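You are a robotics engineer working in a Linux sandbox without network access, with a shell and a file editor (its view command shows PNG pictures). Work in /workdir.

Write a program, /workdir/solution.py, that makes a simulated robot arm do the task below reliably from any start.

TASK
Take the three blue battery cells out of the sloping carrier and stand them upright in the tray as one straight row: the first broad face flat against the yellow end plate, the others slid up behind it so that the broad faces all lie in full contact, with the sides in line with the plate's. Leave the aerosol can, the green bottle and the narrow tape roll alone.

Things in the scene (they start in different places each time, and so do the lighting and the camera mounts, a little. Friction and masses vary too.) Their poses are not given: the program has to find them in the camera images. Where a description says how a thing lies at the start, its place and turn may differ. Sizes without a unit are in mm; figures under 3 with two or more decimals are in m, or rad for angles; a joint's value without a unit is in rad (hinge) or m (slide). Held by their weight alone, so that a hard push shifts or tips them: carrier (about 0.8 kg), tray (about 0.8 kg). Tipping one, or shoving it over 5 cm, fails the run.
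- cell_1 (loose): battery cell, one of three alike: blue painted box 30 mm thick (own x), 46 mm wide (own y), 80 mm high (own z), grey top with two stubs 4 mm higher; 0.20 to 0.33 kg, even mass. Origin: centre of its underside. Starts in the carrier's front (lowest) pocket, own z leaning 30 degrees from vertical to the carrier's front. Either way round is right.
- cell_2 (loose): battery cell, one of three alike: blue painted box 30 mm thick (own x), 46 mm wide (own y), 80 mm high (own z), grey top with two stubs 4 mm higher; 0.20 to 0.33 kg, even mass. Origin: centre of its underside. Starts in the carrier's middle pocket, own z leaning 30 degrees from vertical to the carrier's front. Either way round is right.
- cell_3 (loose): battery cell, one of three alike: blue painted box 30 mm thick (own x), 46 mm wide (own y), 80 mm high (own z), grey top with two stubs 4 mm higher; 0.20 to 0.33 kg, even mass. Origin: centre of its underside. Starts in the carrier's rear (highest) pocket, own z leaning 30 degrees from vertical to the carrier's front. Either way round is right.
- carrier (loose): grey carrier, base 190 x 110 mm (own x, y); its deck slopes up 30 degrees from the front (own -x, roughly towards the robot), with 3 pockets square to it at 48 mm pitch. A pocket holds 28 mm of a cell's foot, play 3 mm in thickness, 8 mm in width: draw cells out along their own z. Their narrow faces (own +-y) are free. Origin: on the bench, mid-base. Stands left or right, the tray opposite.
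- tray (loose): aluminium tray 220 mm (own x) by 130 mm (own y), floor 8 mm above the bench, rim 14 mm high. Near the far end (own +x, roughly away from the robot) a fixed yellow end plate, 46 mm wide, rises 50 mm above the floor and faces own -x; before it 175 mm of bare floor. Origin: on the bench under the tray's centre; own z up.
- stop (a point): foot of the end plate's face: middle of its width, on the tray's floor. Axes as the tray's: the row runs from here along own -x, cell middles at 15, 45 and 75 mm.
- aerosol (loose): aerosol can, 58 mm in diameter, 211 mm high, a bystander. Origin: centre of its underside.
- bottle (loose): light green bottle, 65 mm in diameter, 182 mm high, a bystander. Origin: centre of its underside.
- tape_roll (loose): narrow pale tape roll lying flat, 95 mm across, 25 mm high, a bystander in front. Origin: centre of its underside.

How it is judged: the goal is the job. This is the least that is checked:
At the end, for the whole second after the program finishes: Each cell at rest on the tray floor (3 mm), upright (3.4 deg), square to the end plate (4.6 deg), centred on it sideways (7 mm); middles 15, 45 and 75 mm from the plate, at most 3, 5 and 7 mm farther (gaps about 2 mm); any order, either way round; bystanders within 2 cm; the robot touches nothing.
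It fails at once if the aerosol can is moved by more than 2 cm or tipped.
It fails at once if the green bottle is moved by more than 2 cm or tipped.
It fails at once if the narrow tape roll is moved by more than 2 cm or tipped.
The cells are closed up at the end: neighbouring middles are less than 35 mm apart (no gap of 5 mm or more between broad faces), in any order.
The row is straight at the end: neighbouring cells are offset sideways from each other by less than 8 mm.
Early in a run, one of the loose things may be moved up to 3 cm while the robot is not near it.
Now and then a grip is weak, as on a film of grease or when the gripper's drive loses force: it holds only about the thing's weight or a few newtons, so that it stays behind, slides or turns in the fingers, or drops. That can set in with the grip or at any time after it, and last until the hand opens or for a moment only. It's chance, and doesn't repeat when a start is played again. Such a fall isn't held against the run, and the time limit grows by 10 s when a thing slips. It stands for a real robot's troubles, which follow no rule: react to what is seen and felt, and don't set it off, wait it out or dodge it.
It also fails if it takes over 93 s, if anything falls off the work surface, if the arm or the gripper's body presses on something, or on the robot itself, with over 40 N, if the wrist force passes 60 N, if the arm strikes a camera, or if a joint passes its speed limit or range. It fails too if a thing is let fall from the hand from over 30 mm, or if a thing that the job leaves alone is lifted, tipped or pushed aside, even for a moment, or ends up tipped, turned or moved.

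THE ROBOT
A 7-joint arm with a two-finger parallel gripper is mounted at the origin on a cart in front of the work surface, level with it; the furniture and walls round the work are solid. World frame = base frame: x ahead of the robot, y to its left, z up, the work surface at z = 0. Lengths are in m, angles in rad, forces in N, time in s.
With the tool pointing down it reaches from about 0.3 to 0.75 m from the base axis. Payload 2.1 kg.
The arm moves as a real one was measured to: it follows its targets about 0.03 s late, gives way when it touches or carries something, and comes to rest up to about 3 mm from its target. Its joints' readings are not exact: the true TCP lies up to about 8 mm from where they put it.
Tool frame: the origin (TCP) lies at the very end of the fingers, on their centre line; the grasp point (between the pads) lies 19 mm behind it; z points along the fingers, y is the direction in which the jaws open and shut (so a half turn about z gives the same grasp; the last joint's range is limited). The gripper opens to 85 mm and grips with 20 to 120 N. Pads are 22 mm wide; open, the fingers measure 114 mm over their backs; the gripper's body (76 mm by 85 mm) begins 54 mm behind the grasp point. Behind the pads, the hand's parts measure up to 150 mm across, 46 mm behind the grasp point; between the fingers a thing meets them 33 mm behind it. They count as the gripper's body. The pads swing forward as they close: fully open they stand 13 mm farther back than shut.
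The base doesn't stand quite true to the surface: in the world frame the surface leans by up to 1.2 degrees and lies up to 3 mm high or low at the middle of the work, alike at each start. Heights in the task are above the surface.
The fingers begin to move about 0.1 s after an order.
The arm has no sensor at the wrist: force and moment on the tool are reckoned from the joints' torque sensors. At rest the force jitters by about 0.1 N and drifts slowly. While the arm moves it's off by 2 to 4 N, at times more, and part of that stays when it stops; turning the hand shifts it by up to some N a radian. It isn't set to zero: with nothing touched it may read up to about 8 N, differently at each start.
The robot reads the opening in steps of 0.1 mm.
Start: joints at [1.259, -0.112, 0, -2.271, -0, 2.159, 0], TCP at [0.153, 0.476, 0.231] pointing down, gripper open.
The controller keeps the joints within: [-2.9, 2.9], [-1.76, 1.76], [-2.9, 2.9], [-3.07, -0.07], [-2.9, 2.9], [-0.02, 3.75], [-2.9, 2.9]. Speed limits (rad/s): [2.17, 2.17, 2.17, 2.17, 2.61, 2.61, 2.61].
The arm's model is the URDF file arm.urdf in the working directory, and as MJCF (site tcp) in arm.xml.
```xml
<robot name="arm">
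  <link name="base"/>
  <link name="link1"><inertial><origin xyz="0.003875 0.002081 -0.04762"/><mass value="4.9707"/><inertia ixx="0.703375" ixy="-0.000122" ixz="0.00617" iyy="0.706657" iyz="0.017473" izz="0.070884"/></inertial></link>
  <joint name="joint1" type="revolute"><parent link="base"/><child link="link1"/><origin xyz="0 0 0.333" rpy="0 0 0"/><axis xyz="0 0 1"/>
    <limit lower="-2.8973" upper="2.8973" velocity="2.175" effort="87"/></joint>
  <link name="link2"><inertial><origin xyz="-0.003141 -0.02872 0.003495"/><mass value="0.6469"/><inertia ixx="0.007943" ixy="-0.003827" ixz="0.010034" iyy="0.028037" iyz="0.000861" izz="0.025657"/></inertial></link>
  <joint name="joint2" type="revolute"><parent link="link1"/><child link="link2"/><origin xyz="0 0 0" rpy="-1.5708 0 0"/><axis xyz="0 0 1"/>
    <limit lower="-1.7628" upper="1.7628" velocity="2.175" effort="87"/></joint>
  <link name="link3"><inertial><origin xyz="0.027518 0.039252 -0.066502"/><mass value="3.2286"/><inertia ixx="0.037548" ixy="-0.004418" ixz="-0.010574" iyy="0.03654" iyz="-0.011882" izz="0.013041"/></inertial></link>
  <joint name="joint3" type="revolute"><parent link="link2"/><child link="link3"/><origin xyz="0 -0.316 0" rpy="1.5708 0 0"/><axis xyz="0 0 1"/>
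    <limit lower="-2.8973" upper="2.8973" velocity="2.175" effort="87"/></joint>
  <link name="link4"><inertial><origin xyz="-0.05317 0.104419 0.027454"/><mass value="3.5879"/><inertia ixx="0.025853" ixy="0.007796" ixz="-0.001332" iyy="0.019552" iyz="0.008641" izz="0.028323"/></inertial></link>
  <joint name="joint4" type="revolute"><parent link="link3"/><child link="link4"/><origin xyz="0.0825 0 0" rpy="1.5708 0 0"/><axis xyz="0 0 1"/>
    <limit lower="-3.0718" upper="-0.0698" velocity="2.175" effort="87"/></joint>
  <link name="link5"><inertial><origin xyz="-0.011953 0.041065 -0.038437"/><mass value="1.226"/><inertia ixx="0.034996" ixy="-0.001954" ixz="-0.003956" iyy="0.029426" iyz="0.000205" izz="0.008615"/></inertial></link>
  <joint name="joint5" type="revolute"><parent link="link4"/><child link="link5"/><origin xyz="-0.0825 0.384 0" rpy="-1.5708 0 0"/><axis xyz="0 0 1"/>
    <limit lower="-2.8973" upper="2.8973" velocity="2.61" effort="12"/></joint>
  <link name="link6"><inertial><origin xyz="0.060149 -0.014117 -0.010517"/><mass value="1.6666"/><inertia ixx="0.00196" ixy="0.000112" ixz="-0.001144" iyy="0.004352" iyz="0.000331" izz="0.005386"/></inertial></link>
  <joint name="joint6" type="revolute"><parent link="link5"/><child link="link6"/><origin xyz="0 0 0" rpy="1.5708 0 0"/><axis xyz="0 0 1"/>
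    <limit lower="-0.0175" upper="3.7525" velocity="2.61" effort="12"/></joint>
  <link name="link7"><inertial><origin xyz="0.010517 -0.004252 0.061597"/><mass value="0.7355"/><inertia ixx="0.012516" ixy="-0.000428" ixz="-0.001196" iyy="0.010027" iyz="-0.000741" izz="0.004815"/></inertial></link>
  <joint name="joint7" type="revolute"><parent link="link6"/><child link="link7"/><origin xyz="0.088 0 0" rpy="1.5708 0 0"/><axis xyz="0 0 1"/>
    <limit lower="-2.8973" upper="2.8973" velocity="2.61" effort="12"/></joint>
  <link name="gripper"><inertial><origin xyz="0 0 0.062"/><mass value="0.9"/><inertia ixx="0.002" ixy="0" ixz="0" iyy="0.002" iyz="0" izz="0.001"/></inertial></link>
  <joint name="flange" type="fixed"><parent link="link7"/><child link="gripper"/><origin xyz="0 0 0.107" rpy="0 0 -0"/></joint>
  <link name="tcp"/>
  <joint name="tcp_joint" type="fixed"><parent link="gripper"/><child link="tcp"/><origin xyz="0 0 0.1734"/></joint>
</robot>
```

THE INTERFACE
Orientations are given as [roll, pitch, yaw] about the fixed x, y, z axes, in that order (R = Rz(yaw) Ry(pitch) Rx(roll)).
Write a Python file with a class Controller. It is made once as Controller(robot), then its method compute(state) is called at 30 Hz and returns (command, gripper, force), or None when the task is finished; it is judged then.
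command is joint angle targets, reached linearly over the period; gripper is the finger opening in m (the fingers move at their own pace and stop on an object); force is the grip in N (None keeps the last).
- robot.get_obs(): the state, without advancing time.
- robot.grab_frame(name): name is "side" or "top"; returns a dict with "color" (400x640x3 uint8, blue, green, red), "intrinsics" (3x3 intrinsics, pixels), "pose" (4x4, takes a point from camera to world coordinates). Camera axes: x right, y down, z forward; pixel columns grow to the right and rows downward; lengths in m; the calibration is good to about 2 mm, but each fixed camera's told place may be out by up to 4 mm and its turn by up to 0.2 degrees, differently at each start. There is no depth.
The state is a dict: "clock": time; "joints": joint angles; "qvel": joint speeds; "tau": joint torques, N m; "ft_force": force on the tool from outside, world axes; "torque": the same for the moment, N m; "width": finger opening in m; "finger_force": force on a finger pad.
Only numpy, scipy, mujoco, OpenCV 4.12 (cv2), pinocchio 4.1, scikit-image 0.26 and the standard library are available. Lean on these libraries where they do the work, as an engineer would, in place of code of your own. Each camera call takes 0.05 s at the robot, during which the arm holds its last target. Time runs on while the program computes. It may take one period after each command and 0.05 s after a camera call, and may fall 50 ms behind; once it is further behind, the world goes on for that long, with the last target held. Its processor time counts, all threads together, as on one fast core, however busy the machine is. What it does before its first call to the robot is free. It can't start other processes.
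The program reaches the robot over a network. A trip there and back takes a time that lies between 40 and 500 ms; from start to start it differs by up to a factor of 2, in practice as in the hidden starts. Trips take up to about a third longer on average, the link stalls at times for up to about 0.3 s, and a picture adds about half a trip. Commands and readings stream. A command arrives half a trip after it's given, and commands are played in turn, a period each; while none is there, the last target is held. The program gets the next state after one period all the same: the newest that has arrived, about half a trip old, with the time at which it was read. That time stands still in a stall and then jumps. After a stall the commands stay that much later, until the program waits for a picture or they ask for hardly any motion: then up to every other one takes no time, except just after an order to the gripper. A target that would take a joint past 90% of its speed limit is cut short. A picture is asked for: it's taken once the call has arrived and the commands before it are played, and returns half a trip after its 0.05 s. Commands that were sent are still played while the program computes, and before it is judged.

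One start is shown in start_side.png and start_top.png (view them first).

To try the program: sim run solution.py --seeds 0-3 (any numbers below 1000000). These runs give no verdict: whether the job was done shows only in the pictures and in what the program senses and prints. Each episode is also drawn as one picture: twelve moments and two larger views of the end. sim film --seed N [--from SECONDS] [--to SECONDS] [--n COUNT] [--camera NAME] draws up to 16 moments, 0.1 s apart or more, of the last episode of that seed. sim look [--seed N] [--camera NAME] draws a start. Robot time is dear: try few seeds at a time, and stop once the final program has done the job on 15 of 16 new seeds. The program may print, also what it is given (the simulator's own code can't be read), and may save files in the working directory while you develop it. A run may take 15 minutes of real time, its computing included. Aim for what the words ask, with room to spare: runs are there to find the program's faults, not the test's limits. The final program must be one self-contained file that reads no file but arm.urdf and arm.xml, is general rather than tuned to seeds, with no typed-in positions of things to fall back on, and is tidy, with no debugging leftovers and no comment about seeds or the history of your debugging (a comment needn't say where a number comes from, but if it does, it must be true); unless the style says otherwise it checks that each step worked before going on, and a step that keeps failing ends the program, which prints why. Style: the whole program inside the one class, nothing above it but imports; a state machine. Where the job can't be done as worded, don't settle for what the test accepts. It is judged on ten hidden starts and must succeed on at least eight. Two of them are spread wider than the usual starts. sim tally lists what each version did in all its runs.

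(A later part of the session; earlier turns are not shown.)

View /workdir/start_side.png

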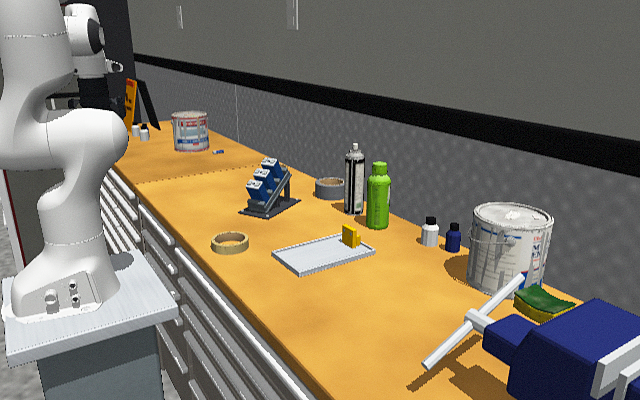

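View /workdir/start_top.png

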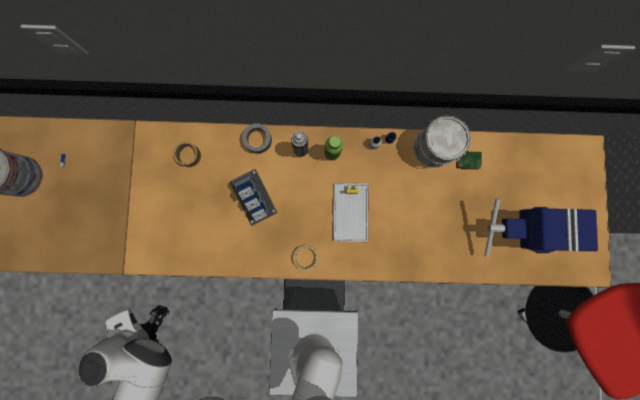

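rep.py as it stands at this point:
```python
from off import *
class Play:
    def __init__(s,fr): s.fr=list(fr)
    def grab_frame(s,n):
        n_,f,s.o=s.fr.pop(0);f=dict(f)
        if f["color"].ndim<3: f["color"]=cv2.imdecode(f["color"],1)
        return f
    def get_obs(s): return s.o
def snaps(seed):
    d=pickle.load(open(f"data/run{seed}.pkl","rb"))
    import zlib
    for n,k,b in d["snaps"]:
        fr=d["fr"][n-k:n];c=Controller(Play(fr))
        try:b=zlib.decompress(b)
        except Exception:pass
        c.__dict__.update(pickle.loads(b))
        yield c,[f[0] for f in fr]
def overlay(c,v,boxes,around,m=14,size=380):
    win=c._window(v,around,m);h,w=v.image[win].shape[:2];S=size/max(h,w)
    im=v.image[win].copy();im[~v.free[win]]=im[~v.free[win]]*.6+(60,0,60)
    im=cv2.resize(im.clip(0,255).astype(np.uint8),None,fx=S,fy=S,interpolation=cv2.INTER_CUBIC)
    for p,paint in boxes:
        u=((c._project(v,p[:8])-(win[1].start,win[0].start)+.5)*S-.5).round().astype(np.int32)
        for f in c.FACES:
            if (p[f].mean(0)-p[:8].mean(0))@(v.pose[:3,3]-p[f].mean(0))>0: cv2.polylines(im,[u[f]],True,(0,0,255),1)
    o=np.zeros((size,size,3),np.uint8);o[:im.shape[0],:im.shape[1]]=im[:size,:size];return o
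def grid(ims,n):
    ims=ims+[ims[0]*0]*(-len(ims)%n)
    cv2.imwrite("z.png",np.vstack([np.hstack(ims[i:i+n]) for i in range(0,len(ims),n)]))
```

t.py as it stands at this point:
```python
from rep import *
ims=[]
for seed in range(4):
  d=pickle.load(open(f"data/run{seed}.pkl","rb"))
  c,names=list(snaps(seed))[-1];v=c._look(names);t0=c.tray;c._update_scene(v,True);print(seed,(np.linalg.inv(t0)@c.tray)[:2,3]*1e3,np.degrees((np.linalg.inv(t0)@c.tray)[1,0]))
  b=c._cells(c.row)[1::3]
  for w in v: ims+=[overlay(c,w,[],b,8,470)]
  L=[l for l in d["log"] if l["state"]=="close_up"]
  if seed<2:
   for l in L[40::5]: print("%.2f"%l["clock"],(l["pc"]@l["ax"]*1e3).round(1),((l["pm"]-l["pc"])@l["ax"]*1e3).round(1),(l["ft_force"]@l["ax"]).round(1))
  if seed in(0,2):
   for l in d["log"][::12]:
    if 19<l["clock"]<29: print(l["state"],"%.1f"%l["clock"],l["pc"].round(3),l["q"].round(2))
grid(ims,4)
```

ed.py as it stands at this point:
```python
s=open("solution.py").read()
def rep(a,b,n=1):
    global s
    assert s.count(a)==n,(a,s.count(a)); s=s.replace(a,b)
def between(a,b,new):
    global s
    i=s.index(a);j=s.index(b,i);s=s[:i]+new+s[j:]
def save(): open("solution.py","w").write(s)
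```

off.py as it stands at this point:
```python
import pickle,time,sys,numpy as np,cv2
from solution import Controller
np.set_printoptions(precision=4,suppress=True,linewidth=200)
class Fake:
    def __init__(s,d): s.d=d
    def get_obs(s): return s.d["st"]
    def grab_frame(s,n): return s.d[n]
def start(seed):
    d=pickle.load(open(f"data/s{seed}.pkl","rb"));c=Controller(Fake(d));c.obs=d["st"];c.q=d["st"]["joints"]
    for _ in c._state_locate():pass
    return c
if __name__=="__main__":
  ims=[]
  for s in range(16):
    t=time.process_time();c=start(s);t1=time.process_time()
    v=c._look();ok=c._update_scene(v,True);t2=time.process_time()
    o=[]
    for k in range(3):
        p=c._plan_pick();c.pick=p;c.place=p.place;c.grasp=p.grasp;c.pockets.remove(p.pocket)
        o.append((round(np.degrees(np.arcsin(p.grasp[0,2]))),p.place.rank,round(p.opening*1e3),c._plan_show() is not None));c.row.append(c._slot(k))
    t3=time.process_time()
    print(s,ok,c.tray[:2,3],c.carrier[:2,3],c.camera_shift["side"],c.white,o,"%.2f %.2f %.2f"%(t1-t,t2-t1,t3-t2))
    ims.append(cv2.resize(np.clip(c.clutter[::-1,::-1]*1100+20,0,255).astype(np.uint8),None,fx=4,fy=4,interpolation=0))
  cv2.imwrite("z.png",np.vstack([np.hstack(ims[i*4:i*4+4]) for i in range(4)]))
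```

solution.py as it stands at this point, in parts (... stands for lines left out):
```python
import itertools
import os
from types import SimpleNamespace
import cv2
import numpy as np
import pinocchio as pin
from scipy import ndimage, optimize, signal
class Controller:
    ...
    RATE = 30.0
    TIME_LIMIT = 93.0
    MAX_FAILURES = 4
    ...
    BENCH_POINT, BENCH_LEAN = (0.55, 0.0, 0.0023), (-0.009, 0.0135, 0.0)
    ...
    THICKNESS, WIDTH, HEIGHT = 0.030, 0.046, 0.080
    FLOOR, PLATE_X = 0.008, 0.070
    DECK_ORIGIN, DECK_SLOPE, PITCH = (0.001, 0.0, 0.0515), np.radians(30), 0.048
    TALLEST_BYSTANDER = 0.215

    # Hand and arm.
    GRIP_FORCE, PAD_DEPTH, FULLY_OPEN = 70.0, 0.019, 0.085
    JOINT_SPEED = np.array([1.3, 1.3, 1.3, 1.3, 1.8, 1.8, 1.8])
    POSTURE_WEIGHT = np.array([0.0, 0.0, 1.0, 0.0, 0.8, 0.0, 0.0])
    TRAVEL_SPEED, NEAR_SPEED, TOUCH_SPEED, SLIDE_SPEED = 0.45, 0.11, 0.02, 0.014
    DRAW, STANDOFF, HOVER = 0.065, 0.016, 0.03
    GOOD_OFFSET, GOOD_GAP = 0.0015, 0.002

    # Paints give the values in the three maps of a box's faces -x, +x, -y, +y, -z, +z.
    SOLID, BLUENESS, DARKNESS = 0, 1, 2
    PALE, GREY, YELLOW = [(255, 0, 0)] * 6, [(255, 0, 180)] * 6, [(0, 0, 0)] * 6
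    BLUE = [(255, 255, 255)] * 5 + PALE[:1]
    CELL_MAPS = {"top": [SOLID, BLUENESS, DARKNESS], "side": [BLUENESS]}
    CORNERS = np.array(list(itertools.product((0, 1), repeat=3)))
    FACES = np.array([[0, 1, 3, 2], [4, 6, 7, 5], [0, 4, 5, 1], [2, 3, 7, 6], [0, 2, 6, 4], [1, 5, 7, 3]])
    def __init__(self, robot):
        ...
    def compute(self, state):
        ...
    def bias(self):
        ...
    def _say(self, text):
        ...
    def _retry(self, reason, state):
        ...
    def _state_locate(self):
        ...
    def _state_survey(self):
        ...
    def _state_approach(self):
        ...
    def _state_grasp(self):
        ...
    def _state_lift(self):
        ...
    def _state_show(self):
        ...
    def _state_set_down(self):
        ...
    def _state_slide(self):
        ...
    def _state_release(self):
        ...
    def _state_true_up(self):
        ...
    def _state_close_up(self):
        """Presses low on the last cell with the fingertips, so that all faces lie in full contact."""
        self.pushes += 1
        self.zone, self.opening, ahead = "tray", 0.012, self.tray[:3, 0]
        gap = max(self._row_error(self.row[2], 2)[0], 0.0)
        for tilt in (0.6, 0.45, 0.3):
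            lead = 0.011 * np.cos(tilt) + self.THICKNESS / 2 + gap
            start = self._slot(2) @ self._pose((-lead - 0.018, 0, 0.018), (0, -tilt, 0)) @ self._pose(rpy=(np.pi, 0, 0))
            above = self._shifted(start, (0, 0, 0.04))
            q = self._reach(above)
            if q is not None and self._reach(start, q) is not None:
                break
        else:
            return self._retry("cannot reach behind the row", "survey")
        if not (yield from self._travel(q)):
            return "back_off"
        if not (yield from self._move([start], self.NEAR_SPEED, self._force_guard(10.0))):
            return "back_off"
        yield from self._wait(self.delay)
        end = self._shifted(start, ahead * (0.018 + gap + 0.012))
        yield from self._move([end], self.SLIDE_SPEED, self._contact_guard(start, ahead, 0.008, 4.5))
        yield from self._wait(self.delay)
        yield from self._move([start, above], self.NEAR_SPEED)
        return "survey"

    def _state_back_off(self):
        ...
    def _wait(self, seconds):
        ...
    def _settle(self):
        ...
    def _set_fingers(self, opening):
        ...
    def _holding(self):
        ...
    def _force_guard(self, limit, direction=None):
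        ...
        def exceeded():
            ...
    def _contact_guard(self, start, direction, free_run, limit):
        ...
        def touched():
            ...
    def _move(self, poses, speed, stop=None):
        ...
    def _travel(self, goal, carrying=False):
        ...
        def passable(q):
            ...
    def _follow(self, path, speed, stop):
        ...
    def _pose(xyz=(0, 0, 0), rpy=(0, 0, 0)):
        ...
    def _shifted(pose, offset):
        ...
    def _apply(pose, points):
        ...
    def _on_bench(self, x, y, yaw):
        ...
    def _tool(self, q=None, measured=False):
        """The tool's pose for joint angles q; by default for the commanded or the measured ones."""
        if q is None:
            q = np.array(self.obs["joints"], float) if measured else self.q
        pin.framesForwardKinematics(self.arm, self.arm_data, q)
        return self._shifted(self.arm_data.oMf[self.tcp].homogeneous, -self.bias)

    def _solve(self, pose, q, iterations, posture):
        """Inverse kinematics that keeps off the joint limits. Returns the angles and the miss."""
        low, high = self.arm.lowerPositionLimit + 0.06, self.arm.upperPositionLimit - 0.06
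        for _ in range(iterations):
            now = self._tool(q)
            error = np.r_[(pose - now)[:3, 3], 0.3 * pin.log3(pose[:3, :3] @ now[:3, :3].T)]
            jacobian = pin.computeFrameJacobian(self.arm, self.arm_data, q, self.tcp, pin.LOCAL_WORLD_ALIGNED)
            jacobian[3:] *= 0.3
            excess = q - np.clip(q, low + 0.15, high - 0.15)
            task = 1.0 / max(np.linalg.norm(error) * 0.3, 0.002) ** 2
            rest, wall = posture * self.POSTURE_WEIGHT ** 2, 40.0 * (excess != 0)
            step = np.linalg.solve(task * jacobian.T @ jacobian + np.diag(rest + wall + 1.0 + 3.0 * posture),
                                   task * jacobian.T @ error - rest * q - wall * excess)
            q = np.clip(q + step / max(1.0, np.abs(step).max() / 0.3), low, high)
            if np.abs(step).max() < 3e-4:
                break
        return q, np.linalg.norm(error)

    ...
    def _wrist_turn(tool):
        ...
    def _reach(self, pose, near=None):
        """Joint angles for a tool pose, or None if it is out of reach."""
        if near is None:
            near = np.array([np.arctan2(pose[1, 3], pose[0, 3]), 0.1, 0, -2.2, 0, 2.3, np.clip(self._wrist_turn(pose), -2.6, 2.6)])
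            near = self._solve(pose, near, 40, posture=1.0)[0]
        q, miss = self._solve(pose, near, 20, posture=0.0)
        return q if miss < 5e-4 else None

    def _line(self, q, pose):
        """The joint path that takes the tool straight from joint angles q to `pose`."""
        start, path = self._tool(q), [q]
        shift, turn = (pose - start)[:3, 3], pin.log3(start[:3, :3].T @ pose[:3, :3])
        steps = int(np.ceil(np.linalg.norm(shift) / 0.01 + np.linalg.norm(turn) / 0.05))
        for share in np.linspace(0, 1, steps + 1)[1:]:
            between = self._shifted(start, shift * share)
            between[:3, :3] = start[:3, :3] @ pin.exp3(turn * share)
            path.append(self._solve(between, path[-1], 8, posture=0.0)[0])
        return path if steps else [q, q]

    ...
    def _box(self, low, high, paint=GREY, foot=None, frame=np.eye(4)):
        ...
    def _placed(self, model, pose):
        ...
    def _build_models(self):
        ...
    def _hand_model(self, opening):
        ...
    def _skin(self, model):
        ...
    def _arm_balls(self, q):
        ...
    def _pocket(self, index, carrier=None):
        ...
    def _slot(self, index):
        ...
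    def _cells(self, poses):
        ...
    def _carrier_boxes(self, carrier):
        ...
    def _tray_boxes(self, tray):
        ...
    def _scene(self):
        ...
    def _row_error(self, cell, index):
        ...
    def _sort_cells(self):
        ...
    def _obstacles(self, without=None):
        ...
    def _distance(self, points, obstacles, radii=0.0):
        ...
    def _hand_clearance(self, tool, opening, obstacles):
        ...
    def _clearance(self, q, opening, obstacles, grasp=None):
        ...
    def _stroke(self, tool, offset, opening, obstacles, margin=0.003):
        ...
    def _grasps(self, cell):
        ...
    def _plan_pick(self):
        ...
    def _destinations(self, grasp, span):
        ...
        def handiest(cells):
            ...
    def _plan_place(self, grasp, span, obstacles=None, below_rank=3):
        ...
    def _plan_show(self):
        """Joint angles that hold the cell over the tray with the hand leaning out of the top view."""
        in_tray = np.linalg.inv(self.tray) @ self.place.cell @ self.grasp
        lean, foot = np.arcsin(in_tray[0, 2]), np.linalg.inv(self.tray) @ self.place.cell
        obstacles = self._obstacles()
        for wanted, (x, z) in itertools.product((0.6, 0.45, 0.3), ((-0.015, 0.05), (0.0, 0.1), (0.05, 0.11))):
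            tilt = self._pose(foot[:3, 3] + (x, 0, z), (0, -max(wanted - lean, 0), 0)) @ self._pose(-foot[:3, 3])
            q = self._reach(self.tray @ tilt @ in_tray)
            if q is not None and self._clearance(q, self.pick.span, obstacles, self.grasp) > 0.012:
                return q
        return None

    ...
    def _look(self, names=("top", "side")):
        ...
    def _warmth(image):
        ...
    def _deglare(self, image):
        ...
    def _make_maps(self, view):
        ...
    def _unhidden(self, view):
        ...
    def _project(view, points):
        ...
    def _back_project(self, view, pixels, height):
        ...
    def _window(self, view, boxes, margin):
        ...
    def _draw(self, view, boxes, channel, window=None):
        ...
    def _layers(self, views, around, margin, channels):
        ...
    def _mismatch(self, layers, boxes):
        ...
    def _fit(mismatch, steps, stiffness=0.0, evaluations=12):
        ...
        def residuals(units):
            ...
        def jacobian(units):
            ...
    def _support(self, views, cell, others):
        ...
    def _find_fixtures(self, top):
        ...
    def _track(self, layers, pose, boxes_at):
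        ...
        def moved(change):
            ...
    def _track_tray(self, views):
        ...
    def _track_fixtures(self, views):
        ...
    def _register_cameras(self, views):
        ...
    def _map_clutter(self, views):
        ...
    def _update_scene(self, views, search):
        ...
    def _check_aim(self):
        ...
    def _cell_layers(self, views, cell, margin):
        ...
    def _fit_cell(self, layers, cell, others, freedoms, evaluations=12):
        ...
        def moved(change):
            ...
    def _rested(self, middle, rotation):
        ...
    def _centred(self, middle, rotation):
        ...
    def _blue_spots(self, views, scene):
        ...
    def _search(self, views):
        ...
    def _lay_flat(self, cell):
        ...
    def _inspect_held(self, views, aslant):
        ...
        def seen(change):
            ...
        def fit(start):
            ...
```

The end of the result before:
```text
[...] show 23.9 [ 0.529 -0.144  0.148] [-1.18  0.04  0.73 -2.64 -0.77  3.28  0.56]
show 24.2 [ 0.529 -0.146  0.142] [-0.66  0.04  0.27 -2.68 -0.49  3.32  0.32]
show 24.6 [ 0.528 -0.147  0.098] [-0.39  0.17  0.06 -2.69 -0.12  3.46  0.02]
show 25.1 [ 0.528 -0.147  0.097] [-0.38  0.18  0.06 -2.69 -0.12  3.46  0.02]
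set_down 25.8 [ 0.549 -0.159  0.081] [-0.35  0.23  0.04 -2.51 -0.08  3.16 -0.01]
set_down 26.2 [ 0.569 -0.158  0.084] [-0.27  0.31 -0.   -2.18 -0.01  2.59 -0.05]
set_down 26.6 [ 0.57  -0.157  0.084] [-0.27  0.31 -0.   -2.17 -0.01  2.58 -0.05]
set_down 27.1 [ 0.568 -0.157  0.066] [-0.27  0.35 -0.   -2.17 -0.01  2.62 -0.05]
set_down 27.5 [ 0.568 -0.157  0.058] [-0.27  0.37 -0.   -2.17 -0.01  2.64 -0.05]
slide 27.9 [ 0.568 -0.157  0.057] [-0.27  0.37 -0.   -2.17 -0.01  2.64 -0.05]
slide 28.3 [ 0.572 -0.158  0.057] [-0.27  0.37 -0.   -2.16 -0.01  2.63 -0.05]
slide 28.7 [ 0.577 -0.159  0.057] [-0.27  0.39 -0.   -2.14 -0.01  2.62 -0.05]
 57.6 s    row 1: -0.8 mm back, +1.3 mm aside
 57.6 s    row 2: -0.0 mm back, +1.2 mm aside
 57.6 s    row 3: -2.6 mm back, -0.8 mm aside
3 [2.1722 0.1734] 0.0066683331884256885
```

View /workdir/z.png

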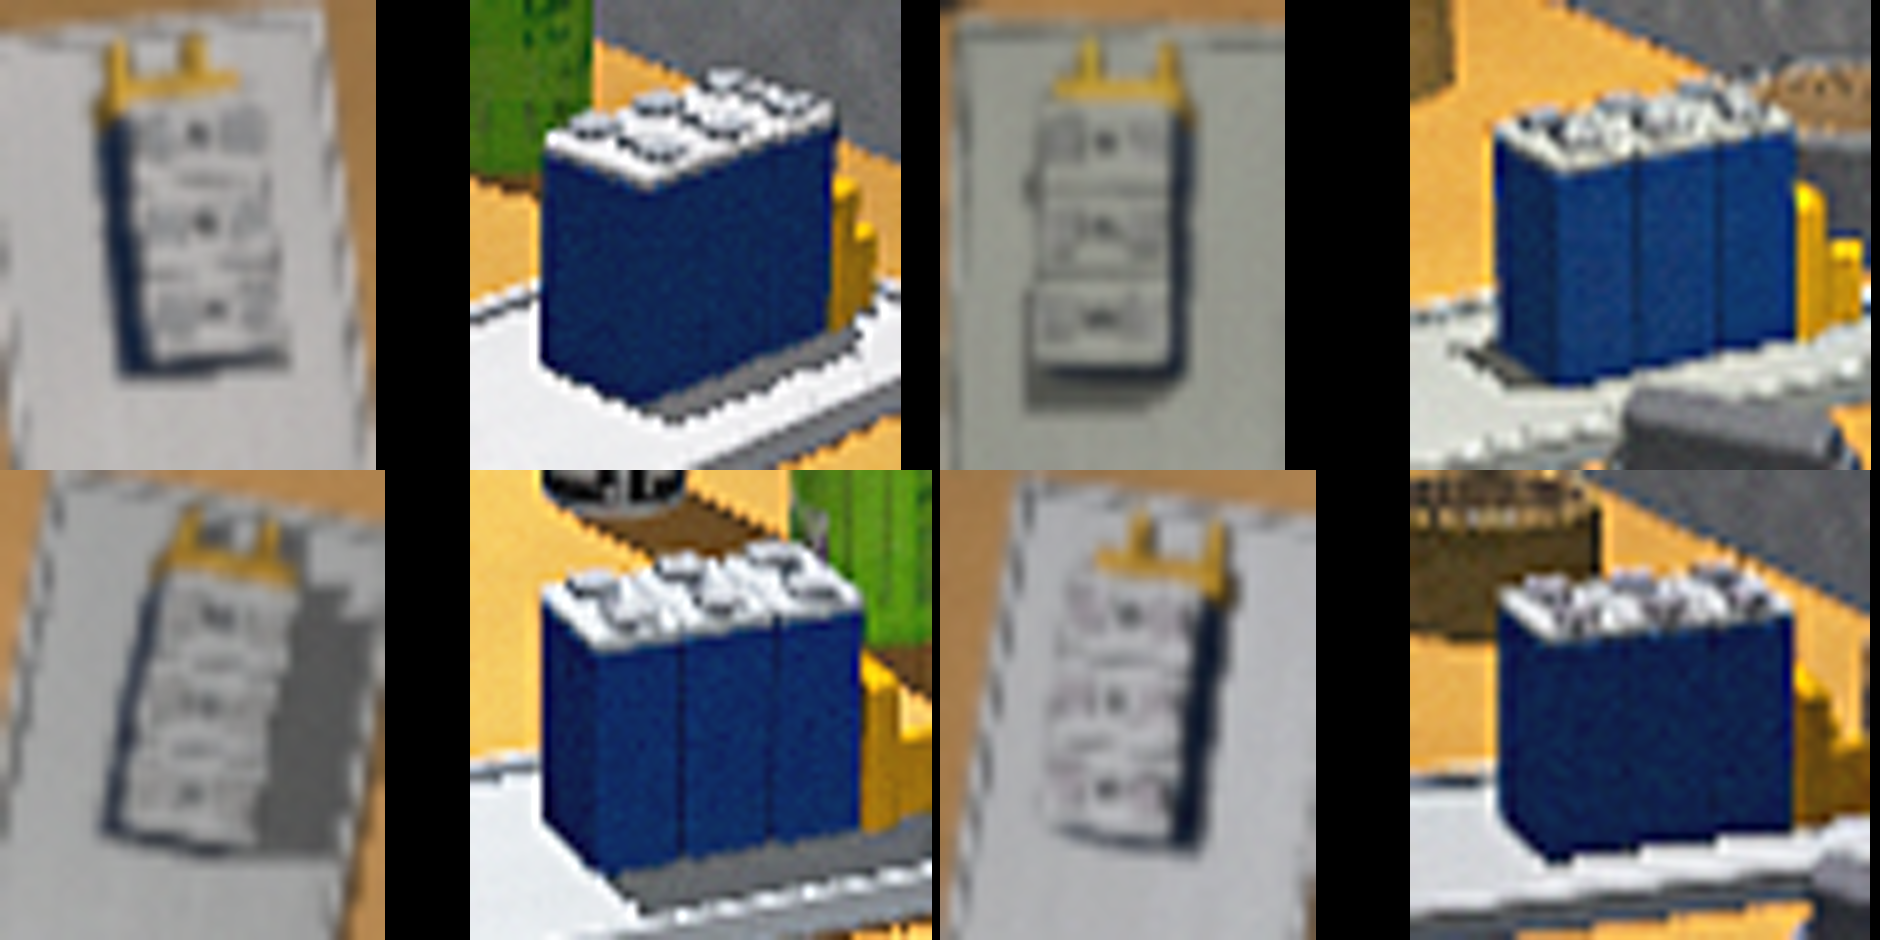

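```bash
cd /workdir; cat > t.py <<'E'
from rep import *
ims=[]
import solution
for seed in range(4):
  for i,(c,names) in enumerate(snaps(seed)):
    if c.state in("show","set_down"):
        v=c._look(names)
        if c.state=="show":c._track_tray(v)
        R=[];f=c._fit
        def fit(*a,**k): r=f(*a,**k);R.append(r[0]);return r
        c._fit=fit;c._inspect_held(v,c.state=="show");print(seed,i,c.state,(R[0]*[1e3,1e3,57.3,1e3][:len(R[0])]).round(1),len(R))
        if seed==2:
          b=c._cells([c._tool(measured=True)@np.linalg.inv(c.grasp)])[1:2];ims+=[overlay(c,w,b,b) for w in v]
grid(ims,5)
E
python t.py
python - <<'E'
from ed import *
rep("POSTURE_WEIGHT = np.array([0.0, 0.0, 1.0, 0.0, 0.8, 0.0, 0.0])","POSTURE_WEIGHT = np.array([0.0, 0.0, 5.0, 0.0, 0.4, 0.0, 0.0])")
rep("def _solve(self, pose, q, iterations, posture):","def _solve(self, pose, q, iterations):")
rep("Inverse kinematics that keeps off the joint limits.","Inverse kinematics that keeps the elbow up and off the joint limits.")
between("            task = 1.0 / max","            q = np.clip(q + step",'''            task = 1.0 / max(np.linalg.norm(error) * 0.3, 0.0012) ** 2
            wall = 40.0 * (excess != 0)
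            step = np.linalg.solve(task * jacobian.T @ jacobian + np.diag(self.POSTURE_WEIGHT + wall + 4.0),
                                   task * jacobian.T @ error - self.POSTURE_WEIGHT * q - wall * excess)
''')
rep("            near = self._solve(pose, near, 40, posture=1.0)[0]\n","")
rep("self._solve(pose, near, 20, posture=0.0)","self._solve(pose, near, 80)")
rep("miss < 5e-4","miss < 0.001")
rep("path[-1], 8, posture=0.0)","path[-1], 12)")
rep("for tilt in (0.6, 0.45, 0.3):","for tilt in (0.45, 0.3):")
rep("itertools.product((0.6, 0.45, 0.3), (","itertools.product((0.48, 0.35, 0.2), (")
rep('''        yield from self._move([end], self.SLIDE_SPEED, self._contact_guard(start, ahead, 0.008, 4.5))
        yield from self._wait(self.delay)
''','''        if not (yield from self._move([end], self.SLIDE_SPEED, self._contact_guard(start, ahead, 0.008, 2.2))):
            yield from self._move([self._shifted(self._tool(), ahead * (gap + 0.0005))], self.SLIDE_SPEED)
        yield from self._wait(self.delay)
''')
save()
E
cat > ideal.py <<'E'
from off import *
from multiprocessing import Pool
class Ideal(Controller):
    def _look(s,*a): return [None,None]
    def _say(s,t): s.msgs.append(t)
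    def _update_scene(s,v,search): s.grasp=None; s._sort_cells(); return len(s.pockets+s.row+s.loose)==3
    def _track_tray(s,v): pass
    def _inspect_held(s,v,aslant): return False
    def _force_guard(s,l,d=None):
        if d is None: return lambda:False
        return lambda:(s._tool()-s.place.cell@s.grasp)[2,3]<0
    def _contact_guard(s,st,d,f,l): return lambda:(s._tool()-st)[:3,3]@d>f+.007
def run(seed,mode):
    r=np.random.default_rng(seed);c=Ideal(None);c.msgs=[];sg=r.choice([-1,1])
    while 1:
        cx,cy,tx,ty=r.uniform(.42,.61),sg*r.uniform(.06,.33),r.uniform(.43,.66),-sg*r.uniform(.08,.35)
        if abs(cy-ty)>.24 and np.hypot(cx,cy)>.44 and np.hypot(tx,ty)<.69:break
    c.carrier=c._on_bench(cx,cy,r.uniform(-.6,.6));c.tray=c._on_bench(tx,ty,r.uniform(-.35,.35))
    c.clutter=np.full(c.grid.shape[:2],-1.);g=c.grid[:,:,0];c.clutter[g[...,0]>.85]=.215
    for x,y,rad,h in((max(.75,tx+.15),.06,.045,.215),(max(.75,tx+.15),-.08,.045,.215),(.37,0,.06,.05)):
        c.clutter[np.hypot(g[...,0]-x,g[...,1]-y)<rad]=h
    kind=""
    if mode:
        c.pockets=[];c.row=[c._slot(0),c._slot(1)]
        while 1:
            k=r.choice(4,p=[.15,.05,.55,.25]);ro,pi=[(0,0),(np.pi,0),(0,np.pi/2),(np.pi/2,0)][k]
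            cell=c._rested(np.array([r.uniform(.35,.66),r.uniform(min(cy,ty)-.05,max(cy,ty)+.05),0]),c.bench[:3,:3]@c._pose(rpy=(ro,pi,r.uniform(0,6.3)))[:3,:3])
            if c._distance(c._apply(c._shifted(cell,(0,0,.002)),c.cell_skin),c._obstacles())>.001:break
        c.loose=[cell];kind=["up","inverted","broad","narrow"][k]+str(cell[:2,3].round(2))
    c.state,c.activity="approach",c._state_approach()
    q=np.array([1.259,-.112,0,-2.271,0,2.159,0]);w=.085;t=0;Q=[];dev=0;zmax=0;picks=0;prev=None;cpu=0;vm=0
    while t<120:
        st=dict(clock=t,joints=q,qvel=np.zeros(7),ft_force=np.zeros(3),width=w,finger_force=70)
        t0=time.process_time();o=c.compute(st);cpu=max(cpu,time.process_time()-t0)
        if o is None:break
        vm=max(vm,abs(o[0]-q).max()*30);q=o[0];t+=1/30;Q.append(q);w+=np.clip(max(o[1],c.pick.span if o[1]==0 else 0)-w,-.0045,.0045)
        if c.state=="grasp" and prev!="grasp":picks+=1
        prev=c.state
        if c.state in("grasp","lift"):
            T=c._tool();p=c.pick;ax=(p.lift if c.state=="lift" else (p.hover-p.tool)[:3,3]);ax=ax/np.linalg.norm(ax);d=(T-p.tool)[:3,3]
            if np.linalg.norm(d)<.035:dev=max(dev,np.linalg.norm(d-ax*(d@ax)),.04*np.linalg.norm(T[:3,:3]-p.tool[:3,:3]))
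        if c.state in("show","set_down"):zmax=max(zmax,c._tool()[2,3])
    Q=np.array(Q or [q])
    return "%3d %s %s t %.0f picks %d dev %.1f z %.2f q3 %.2f q5 %.2f q7 %.2f q4 %.2f v %.1f cpu %.1f car r %.2f tray r %.2f %s"%(seed,kind,c.state,t,picks,dev*1e3,zmax,*abs(Q).max(0)[[2,4,6,3]],vm,cpu,np.hypot(cx,cy),np.hypot(tx,ty),set(m for m in c.msgs if "slid" not in m and "DONE" not in m) or "")
if __name__=="__main__":
    with Pool(4) as p:
        for l in p.starmap(run,[(s,int(sys.argv[1])) for s in range(int(sys.argv[2]))]):print(l)
E
OMP_NUM_THREADS=1 python ideal.py 0 48
```

View /workdir/z.png

```text
  8.9 s  the tray lies 17 mm from where it was expected
0 2 show [-0.7 -2.4 -0.2 -8. ] 1
0 3 set_down [-0.8  1.2  3.3] 1
0 5 show [ 0.8 -2.9  1.2 -1.5] 1
0 6 set_down [-0.2  0.8  3.7] 1
0 8 show [ 5.6 -2.4 -1.4 -2.7] 1
0 9 set_down [1.3 0.8 2.6] 1
1 2 show [-11.1  -4.4  -1.   -1.5] 1
1 3 set_down [-10.2  -2.9   0.8] 1
1 5 show [-10.4  -4.4  -0.6   2.1] 1
1 6 set_down [-8.2 -2.3  0.9] 1
1 8 show [-9.8 -5.6  0.2  1.8] 1
1 9 set_down [-7.8 -3.5  1.5] 1
2 2 show [-2.1 -2.1 -1.9 -7.4] 1
2 3 set_down [-2.1  0.3  1. ] 1
 25.4 s  the cell has moved in the fingers: 3 mm, -6 deg
2 5 show [-2.9  0.4 -6.1 -1.5] 1
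2 6 set_down [-0.7  1.   3.4] 1
2 8 show [-1.5 -2.1 -0.2 -2.6] 1
2 9 set_down [-0.8 -1.6  2.1] 1
3 2 show [-6.8 -1.4 -2.   6.7] 1
3 3 set_down [-8.   1.4 -1.2] 1
3 5 show [-3.2 -3.1 -0.3  3.1] 1
3 6 set_down [-4.1  1.6 -0.6] 1
3 8 show [-1.8 -3.6 -0.   3. ] 1
3 9 set_down [-4.5  0.7  1.2] 1
  0  stopped t 8 picks 1 dev 0.2 z 0.00 q3 0.01 q5 0.54 q7 0.87 q4 2.93 v 1.8 cpu 0.1 car r 0.48 tray r 0.53 {'a cell is not in sight', 'STOPPED: a cell is not in sight, 4 times', 'fingers at 77.5 mm, 70 N', 'no firm grip on the cell'}
  1  stopped t 9 picks 1 dev 0.3 z 0.00 q3 0.06 q5 1.93 q7 2.15 q4 2.72 v 1.8 cpu 0.1 car r 0.61 tray r 0.67 {'a cell is not in sight', 'STOPPED: a cell is not in sight, 4 times', 'fingers at 77.5 mm, 70 N', 'no firm grip on the cell'}
  2  stopped t 8 picks 1 dev 0.1 z 0.00 q3 0.02 q5 1.88 q7 2.02 q4 2.74 v 1.8 cpu 0.1 car r 0.55 tray r 0.51 {'a cell is not in sight', 'STOPPED: a cell is not in sight, 4 times', 'fingers at 77.5 mm, 70 N', 'no firm grip on the cell'}
  3  stopped t 8 picks 1 dev 0.1 z 0.00 q3 0.01 q5 1.39 q7 2.02 q4 2.72 v 1.8 cpu 0.1 car r 0.54 tray r 0.57 {'a cell is not in sight', 'STOPPED: a cell is not in sight, 4 times', 'fingers at 77.5 mm, 70 N', 'no firm grip on the cell'}
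  4  stopped t 8 picks 1 dev 0.1 z 0.00 q3 0.03 q5 1.16 q7 1.89 q4 2.72 v 1.8 cpu 0.1 car r 0.61 tray r 0.51 {'a cell is not in sight', 'STOPPED: a cell is not in sight, 4 times', 'fingers at 77.5 mm, 70 N', 'no firm grip on the cell'}
  5  stopped t 8 picks 1 dev 0.1 z 0.00 q3 0.02 q5 1.40 q7 1.83 q4 2.72 v 1.8 cpu 0.1 car r 0.61 tray r 0.50 {'a cell is not in sight', 'STOPPED: a cell is not in sight, 4 times', 'fingers at 77.5 mm, 70 N', 'no firm grip on the cell'}
  6  stopped t 9 picks 1 dev 0.1 z 0.00 q3 0.04 q5 1.64 q7 2.08 q4 2.86 v 1.8 cpu 0.2 car r 0.51 tray r 0.62 {'a cell is not in sight', 'STOPPED: a cell is not in sight, 4 times', 'fingers at 77.5 mm, 70 N', 'no firm grip on the cell'}
  7  stopped t 8 picks 1 dev 0.1 z 0.00 q3 0.13 q5 0.29 q7 0.27 q4 2.72 v 1.8 cpu 0.1 car r 0.65 tray r 0.51 {'a cell is not in sight', 'STOPPED: a cell is not in sight, 4 times', 'fingers at 77.5 mm, 70 N', 'no firm grip on the cell'}
  8  stopped t 8 picks 1 dev 0.1 z 0.00 q3 0.03 q5 1.45 q7 1.75 q4 2.72 v 1.8 cpu 0.1 car r 0.62 tray r 0.69 {'a cell is not in sight', 'STOPPED: a cell is not in sight, 4 times', 'fingers at 77.5 mm, 70 N', 'no firm grip on the cell'}
  9  stopped t 9 picks 1 dev 0.1 z 0.00 q3 0.01 q5 1.07 q7 2.11 q4 2.72 v 1.8 cpu 0.2 car r 0.52 tray r 0.67 {'a cell is not in sight', 'STOPPED: a cell is not in sight, 4 times', 'fingers at 77.5 mm, 70 N', 'no firm grip on the cell'}
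 10  stopped t 8 picks 1 dev 0.1 z 0.00 q3 0.02 q5 1.01 q7 2.10 q4 2.72 v 1.8 cpu 0.1 car r 0.54 tray r 0.51 {'a cell is not in sight', 'STOPPED: a cell is not in sight, 4 times', 'fingers at 77.5 mm, 70 N', 'no firm grip on the cell'}
 11  stopped t 9 picks 1 dev 0.1 z 0.00 q3 0.02 q5 1.04 q7 2.04 q4 2.72 v 1.8 cpu 0.2 car r 0.56 tray r 0.45 {'a cell is not in sight', 'STOPPED: a cell is not in sight, 4 times', 'fingers at 77.5 mm, 70 N', 'no firm grip on the cell'}
 12  stopped t 8 picks 1 dev 0.1 z 0.00 q3 0.02 q5 1.36 q7 1.83 q4 2.72 v 1.8 cpu 0.1 car r 0.61 tray r 0.50 {'a cell is not in sight', 'STOPPED: a cell is not in sight, 4 times', 'fingers at 77.5 mm, 70 N', 'no firm grip on the cell'}
 13  stopped t 8 picks 1 dev 0.2 z 0.00 q3 0.05 q5 1.56 q7 2.23 q4 2.72 v 1.8 cpu 0.1 car r 0.65 tray r 0.50 {'a cell is not in sight', 'STOPPED: a cell is not in sight, 4 times', 'fingers at 77.5 mm, 70 N', 'no firm grip on the cell'}
 14  stopped t 9 picks 1 dev 0.1 z 0.00 q3 0.02 q5 1.49 q7 1.99 q4 2.72 v 1.8 cpu 0.1 car r 0.55 tray r 0.68 {'a cell is not in sight', 'STOPPED: a cell is not in sight, 4 times', 'fingers at 77.5 mm, 70 N', 'no firm grip on the cell'}
 15  stopped t 8 picks 1 dev 0.1 z 0.00 q3 0.02 q5 1.21 q7 1.92 q4 2.72 v 1.8 cpu 0.1 car r 0.60 tray r 0.50 {'a cell is not in sight', 'STOPPED: a cell is not in sight, 4 times', 'fingers at 77.5 mm, 70 N', 'no firm grip on the cell'}
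 16  stopped t 8 picks 1 dev 0.1 z 0.00 q3 0.01 q5 1.29 q7 2.10 q4 2.72 v 1.8 cpu 0.1 car r 0.51 tray r 0.57 {'a cell is not in sight', 'STOPPED: a cell is not in sight, 4 times', 'fingers at 77.5 mm, 70 N', 'no firm grip on the cell'}
 17  stopped t 8 picks 1 dev 0.1 z 0.00 q3 0.03 q5 1.51 q7 2.09 q4 2.83 v 1.8 cpu 0.1 car r 0.50 tray r 0.53 {'a cell is not in sight', 'STOPPED: a cell is not in sight, 4 times', 'fingers at 77.5 mm, 70 N', 'no firm grip on the cell'}
 18  stopped t 7 picks 1 dev 0.1 z 0.00 q3 0.01 q5 0.26 q7 0.41 q4 2.72 v 1.7 cpu 0.1 car r 0.57 tray r 0.56 {'a cell is not in sight', 'STOPPED: a cell is not in sight, 4 times', 'fingers at 77.5 mm, 70 N', 'no firm grip on the cell'}
 19  stopped t 9 picks 1 dev 0.4 z 0.00 q3 0.07 q5 1.93 q7 2.29 q4 2.72 v 1.8 cpu 0.1 car r 0.61 tray r 0.47 {'a cell is not in sight', 'STOPPED: a cell is not in sight, 4 times', 'fingers at 77.5 mm, 70 N', 'no firm grip on the cell'}
 20  stopped t 8 picks 1 dev 0.1 z 0.00 q3 0.01 q5 1.33 q7 2.08 q4 2.72 v 1.8 cpu 0.1 car r 0.52 tray r 0.58 {'a cell is not in sight', 'STOPPED: a cell is not in sight, 4 times', 'fingers at 77.5 mm, 70 N', 'no firm grip on the cell'}
 21  stopped t 9 picks 1 dev 0.1 z 0.00 q3 0.03 q5 0.92 q7 2.02 q4 2.72 v 1.8 cpu 0.2 car r 0.59 tray r 0.52 {'a cell is not in sight', 'STOPPED: a cell is not in sight, 4 times', 'fingers at 77.5 mm, 70 N', 'no firm grip on the cell'}
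 22  stopped t 8 picks 1 dev 0.2 z 0.00 q3 0.01 q5 0.59 q7 0.99 q4 2.94 v 1.8 cpu 0.1 car r 0.47 tray r 0.62 {'a cell is not in sight', 'STOPPED: a cell is not in sight, 4 times', 'fingers at 77.5 mm, 70 N', 'no firm grip on the cell'}
 23  stopped t 9 picks 1 dev 0.1 z 0.00 q3 0.02 q5 1.40 q7 1.99 q4 2.72 v 1.8 cpu 0.2 car r 0.55 tray r 0.52 {'a cell is not in sight', 'STOPPED: a cell is not in sight, 4 times', 'fingers at 77.5 mm, 70 N', 'no firm grip on the cell'}
 24  stopped t 9 picks 1 dev 0.1 z 0.00 q3 0.03 q5 1.56 q7 2.01 q4 2.76 v 1.8 cpu 0.2 car r 0.54 tray r 0.59 {'a cell is not in sight', 'STOPPED: a cell is not in sight, 4 times', 'fingers at 77.5 mm, 70 N', 'no firm grip on the cell'}
 25  stopped t 8 picks 1 dev 0.1 z 0.00 q3 0.02 q5 1.02 q7 2.06 q4 2.72 v 1.8 cpu 0.1 car r 0.56 tray r 0.62 {'a cell is not in sight', 'STOPPED: a cell is not in sight, 4 times', 'fingers at 77.5 mm, 70 N', 'no firm grip on the cell'}
 26  stopped t 9 picks 1 dev 0.2 z 0.00 q3 0.23 q5 0.36 q7 2.73 q4 2.98 v 1.8 cpu 0.2 car r 0.47 tray r 0.67 {'a cell is not in sight', 'STOPPED: a cell is not in sight, 4 times', 'fingers at 77.5 mm, 70 N', 'no firm grip on the cell'}
 27  stopped t 9 picks 1 dev 0.1 z 0.00 q3 0.03 q5 1.59 q7 2.11 q4 2.89 v 1.8 cpu 0.1 car r 0.49 tray r 0.60 {'a cell is not in sight', 'STOPPED: a cell is not in sight, 4 times', 'fingers at 77.5 mm, 70 N', 'no firm grip on the cell'}
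 28  stopped t 8 picks 1 dev 0.1 z 0.00 q3 0.04 q5 1.15 q7 1.78 q4 2.72 v 1.8 cpu 0.0 car r 0.65 tray r 0.45 {'a cell is not in sight', 'STOPPED: a cell is not in sight, 4 times', 'fingers at 77.5 mm, 70 N', 'no firm grip on the cell'}
 29  stopped t 8 picks 1 dev 0.1 z 0.00 q3 0.02 q5 1.03 q7 2.07 q4 2.72 v 1.8 cpu 0.1 car r 0.55 tray r 0.50 {'a cell is not in sight', 'STOPPED: a cell is not in sight, 4 times', 'fingers at 77.5 mm, 70 N', 'no firm grip on the cell'}
 30  stopped t 9 picks 1 dev 0.1 z 0.00 q3 0.03 q5 1.45 q7 2.08 q4 2.80 v 1.8 cpu 0.1 car r 0.51 tray r 0.64 {'a cell is not in sight', 'STOPPED: a cell is not in sight, 4 times', 'fingers at 77.5 mm, 70 N', 'no firm grip on the cell'}
 31  stopped t 8 picks 1 dev 0.1 z 0.00 q3 0.01 q5 0.98 q7 2.19 q4 2.72 v 1.8 cpu 0.1 car r 0.50 tray r 0.60 {'a cell is not in sight', 'STOPPED: a cell is not in sight, 4 times', 'fingers at 77.5 mm, 70 N', 'no firm grip on the cell'}
 32  stopped t 8 picks 1 dev 0.1 z 0.00 q3 0.02 q5 1.86 q7 2.02 q4 2.75 v 1.8 cpu 0.1 car r 0.55 tray r 0.57 {'a cell is not in sight', 'STOPPED: a cell is not in sight, 4 times', 'fingers at 77.5 mm, 70 N', 'no firm grip on the cell'}
 33  stopped t 8 picks 1 dev 0.1 z 0.00 q3 0.03 q5 1.17 q7 1.89 q4 2.72 v 1.8 cpu 0.0 car r 0.61 tray r 0.54 {'a cell is not in sight', 'STOPPED: a cell is not in sight, 4 times', 'fingers at 77.5 mm, 70 N', 'no firm grip on the cell'}
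 34  stopped t 9 picks 1 dev 0.1 z 0.00 q3 0.02 q5 1.33 q7 1.87 q4 2.72 v 1.8 cpu 0.1 car r 0.60 tray r 0.62 {'a cell is not in sight', 'STOPPED: a cell is not in sight, 4 times', 'fingers at 77.5 mm, 70 N', 'no firm grip on the cell'}
 35  stopped t 9 picks 1 dev 0.2 z 0.00 q3 0.07 q5 2.03 q7 2.03 q4 2.72 v 1.8 cpu 0.1 car r 0.60 tray r 0.66 {'a cell is not in sight', 'STOPPED: a cell is not in sight, 4 times', 'fingers at 77.5 mm, 70 N', 'no firm grip on the cell'}
 36  stopped t 9 picks 1 dev 0.1 z 0.00 q3 0.02 q5 1.38 q7 1.92 q4 2.72 v 1.8 cpu 0.2 car r 0.58 tray r 0.59 {'a cell is not in sight', 'STOPPED: a cell is not in sight, 4 times', 'fingers at 77.5 mm, 70 N', 'no firm grip on the cell'}
 37  stopped t 9 picks 1 dev 0.4 z 0.00 q3 0.35 q5 0.84 q7 0.53 q4 2.91 v 1.8 cpu 0.0 car r 0.55 tray r 0.61 {'a cell is not in sight', 'STOPPED: a cell is not in sight, 4 times', 'fingers at 77.5 mm, 70 N', 'no firm grip on the cell'}
 38  stopped t 9 picks 1 dev 0.5 z 0.00 q3 0.32 q5 0.95 q7 0.64 q4 2.92 v 1.8 cpu 0.1 car r 0.53 tray r 0.66 {'a cell is not in sight', 'STOPPED: a cell is not in sight, 4 times', 'fingers at 77.5 mm, 70 N', 'no firm grip on the cell'}
 39  stopped t 7 picks 1 dev 0.1 z 0.00 q3 0.01 q5 0.26 q7 0.41 q4 2.80 v 1.8 cpu 0.1 car r 0.53 tray r 0.55 {'a cell is not in sight', 'STOPPED: a cell is not in sight, 4 times', 'fingers at 77.5 mm, 70 N', 'no firm grip on the cell'}
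 40  stopped t 8 picks 1 dev 0.1 z 0.00 q3 0.17 q5 0.41 q7 0.35 q4 2.72 v 1.8 cpu 0.0 car r 0.63 tray r 0.52 {'a cell is not in sight', 'STOPPED: a cell is not in sight, 4 times', 'fingers at 77.5 mm, 70 N', 'no firm grip on the cell'}
 41  stopped t 8 picks 1 dev 0.1 z 0.00 q3 0.02 q5 2.00 q7 2.13 q4 2.82 v 1.8 cpu 0.0 car r 0.53 tray r 0.59 {'a cell is not in sight', 'STOPPED: a cell is not in sight, 4 times', 'fingers at 77.5 mm, 70 N', 'no firm grip on the cell'}
 42  stopped t 10 picks 1 dev 0.1 z 0.00 q3 0.02 q5 0.88 q7 2.06 q4 2.72 v 1.8 cpu 0.2 car r 0.58 tray r 0.60 {'a cell is not in sight', 'STOPPED: a cell is not in sight, 4 times', 'fingers at 77.5 mm, 70 N', 'no firm grip on the cell'}
 43  stopped t 8 picks 1 dev 0.1 z 0.00 q3 0.02 q5 1.45 q7 2.03 q4 2.73 v 1.8 cpu 0.1 car r 0.53 tray r 0.53 {'a cell is not in sight', 'STOPPED: a cell is not in sight, 4 times', 'fingers at 77.5 mm, 70 N', 'no firm grip on the cell'}
 44  stopped t 7 picks 1 dev 0.1 z 0.00 q3 0.00 q5 0.15 q7 0.22 q4 2.91 v 1.8 cpu 0.1 car r 0.50 tray r 0.66 {'a cell is not in sight', 'STOPPED: a cell is not in sight, 4 times', 'fingers at 77.5 mm, 70 N', 'no firm grip on the cell'}
 45  stopped t 7 picks 1 dev 0.1 z 0.00 q3 0.01 q5 0.20 q7 0.33 q4 2.72 v 1.6 cpu 0.1 car r 0.58 tray r 0.65 {'a cell is not in sight', 'STOPPED: a cell is not in sight, 4 times', 'fingers at 77.5 mm, 70 N', 'no firm grip on the cell'}
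 46  stopped t 8 picks 1 dev 0.1 z 0.00 q3 0.02 q5 1.27 q7 2.18 q4 2.83 v 1.8 cpu 0.1 car r 0.45 tray r 0.66 {'a cell is not in sight', 'STOPPED: a cell is not in sight, 4 times', 'fingers at 77.5 mm, 70 N', 'no firm grip on the cell'}
 47  stopped t 8 picks 1 dev 0.1 z 0.00 q3 0.00 q5 0.08 q7 0.19 q4 2.72 v 1.6 cpu 0.1 car r 0.59 tray r 0.57 {'a cell is not in sight', 'STOPPED: a cell is not in sight, 4 times', 'fingers at 77.5 mm, 70 N', 'no firm grip on the cell'}
```

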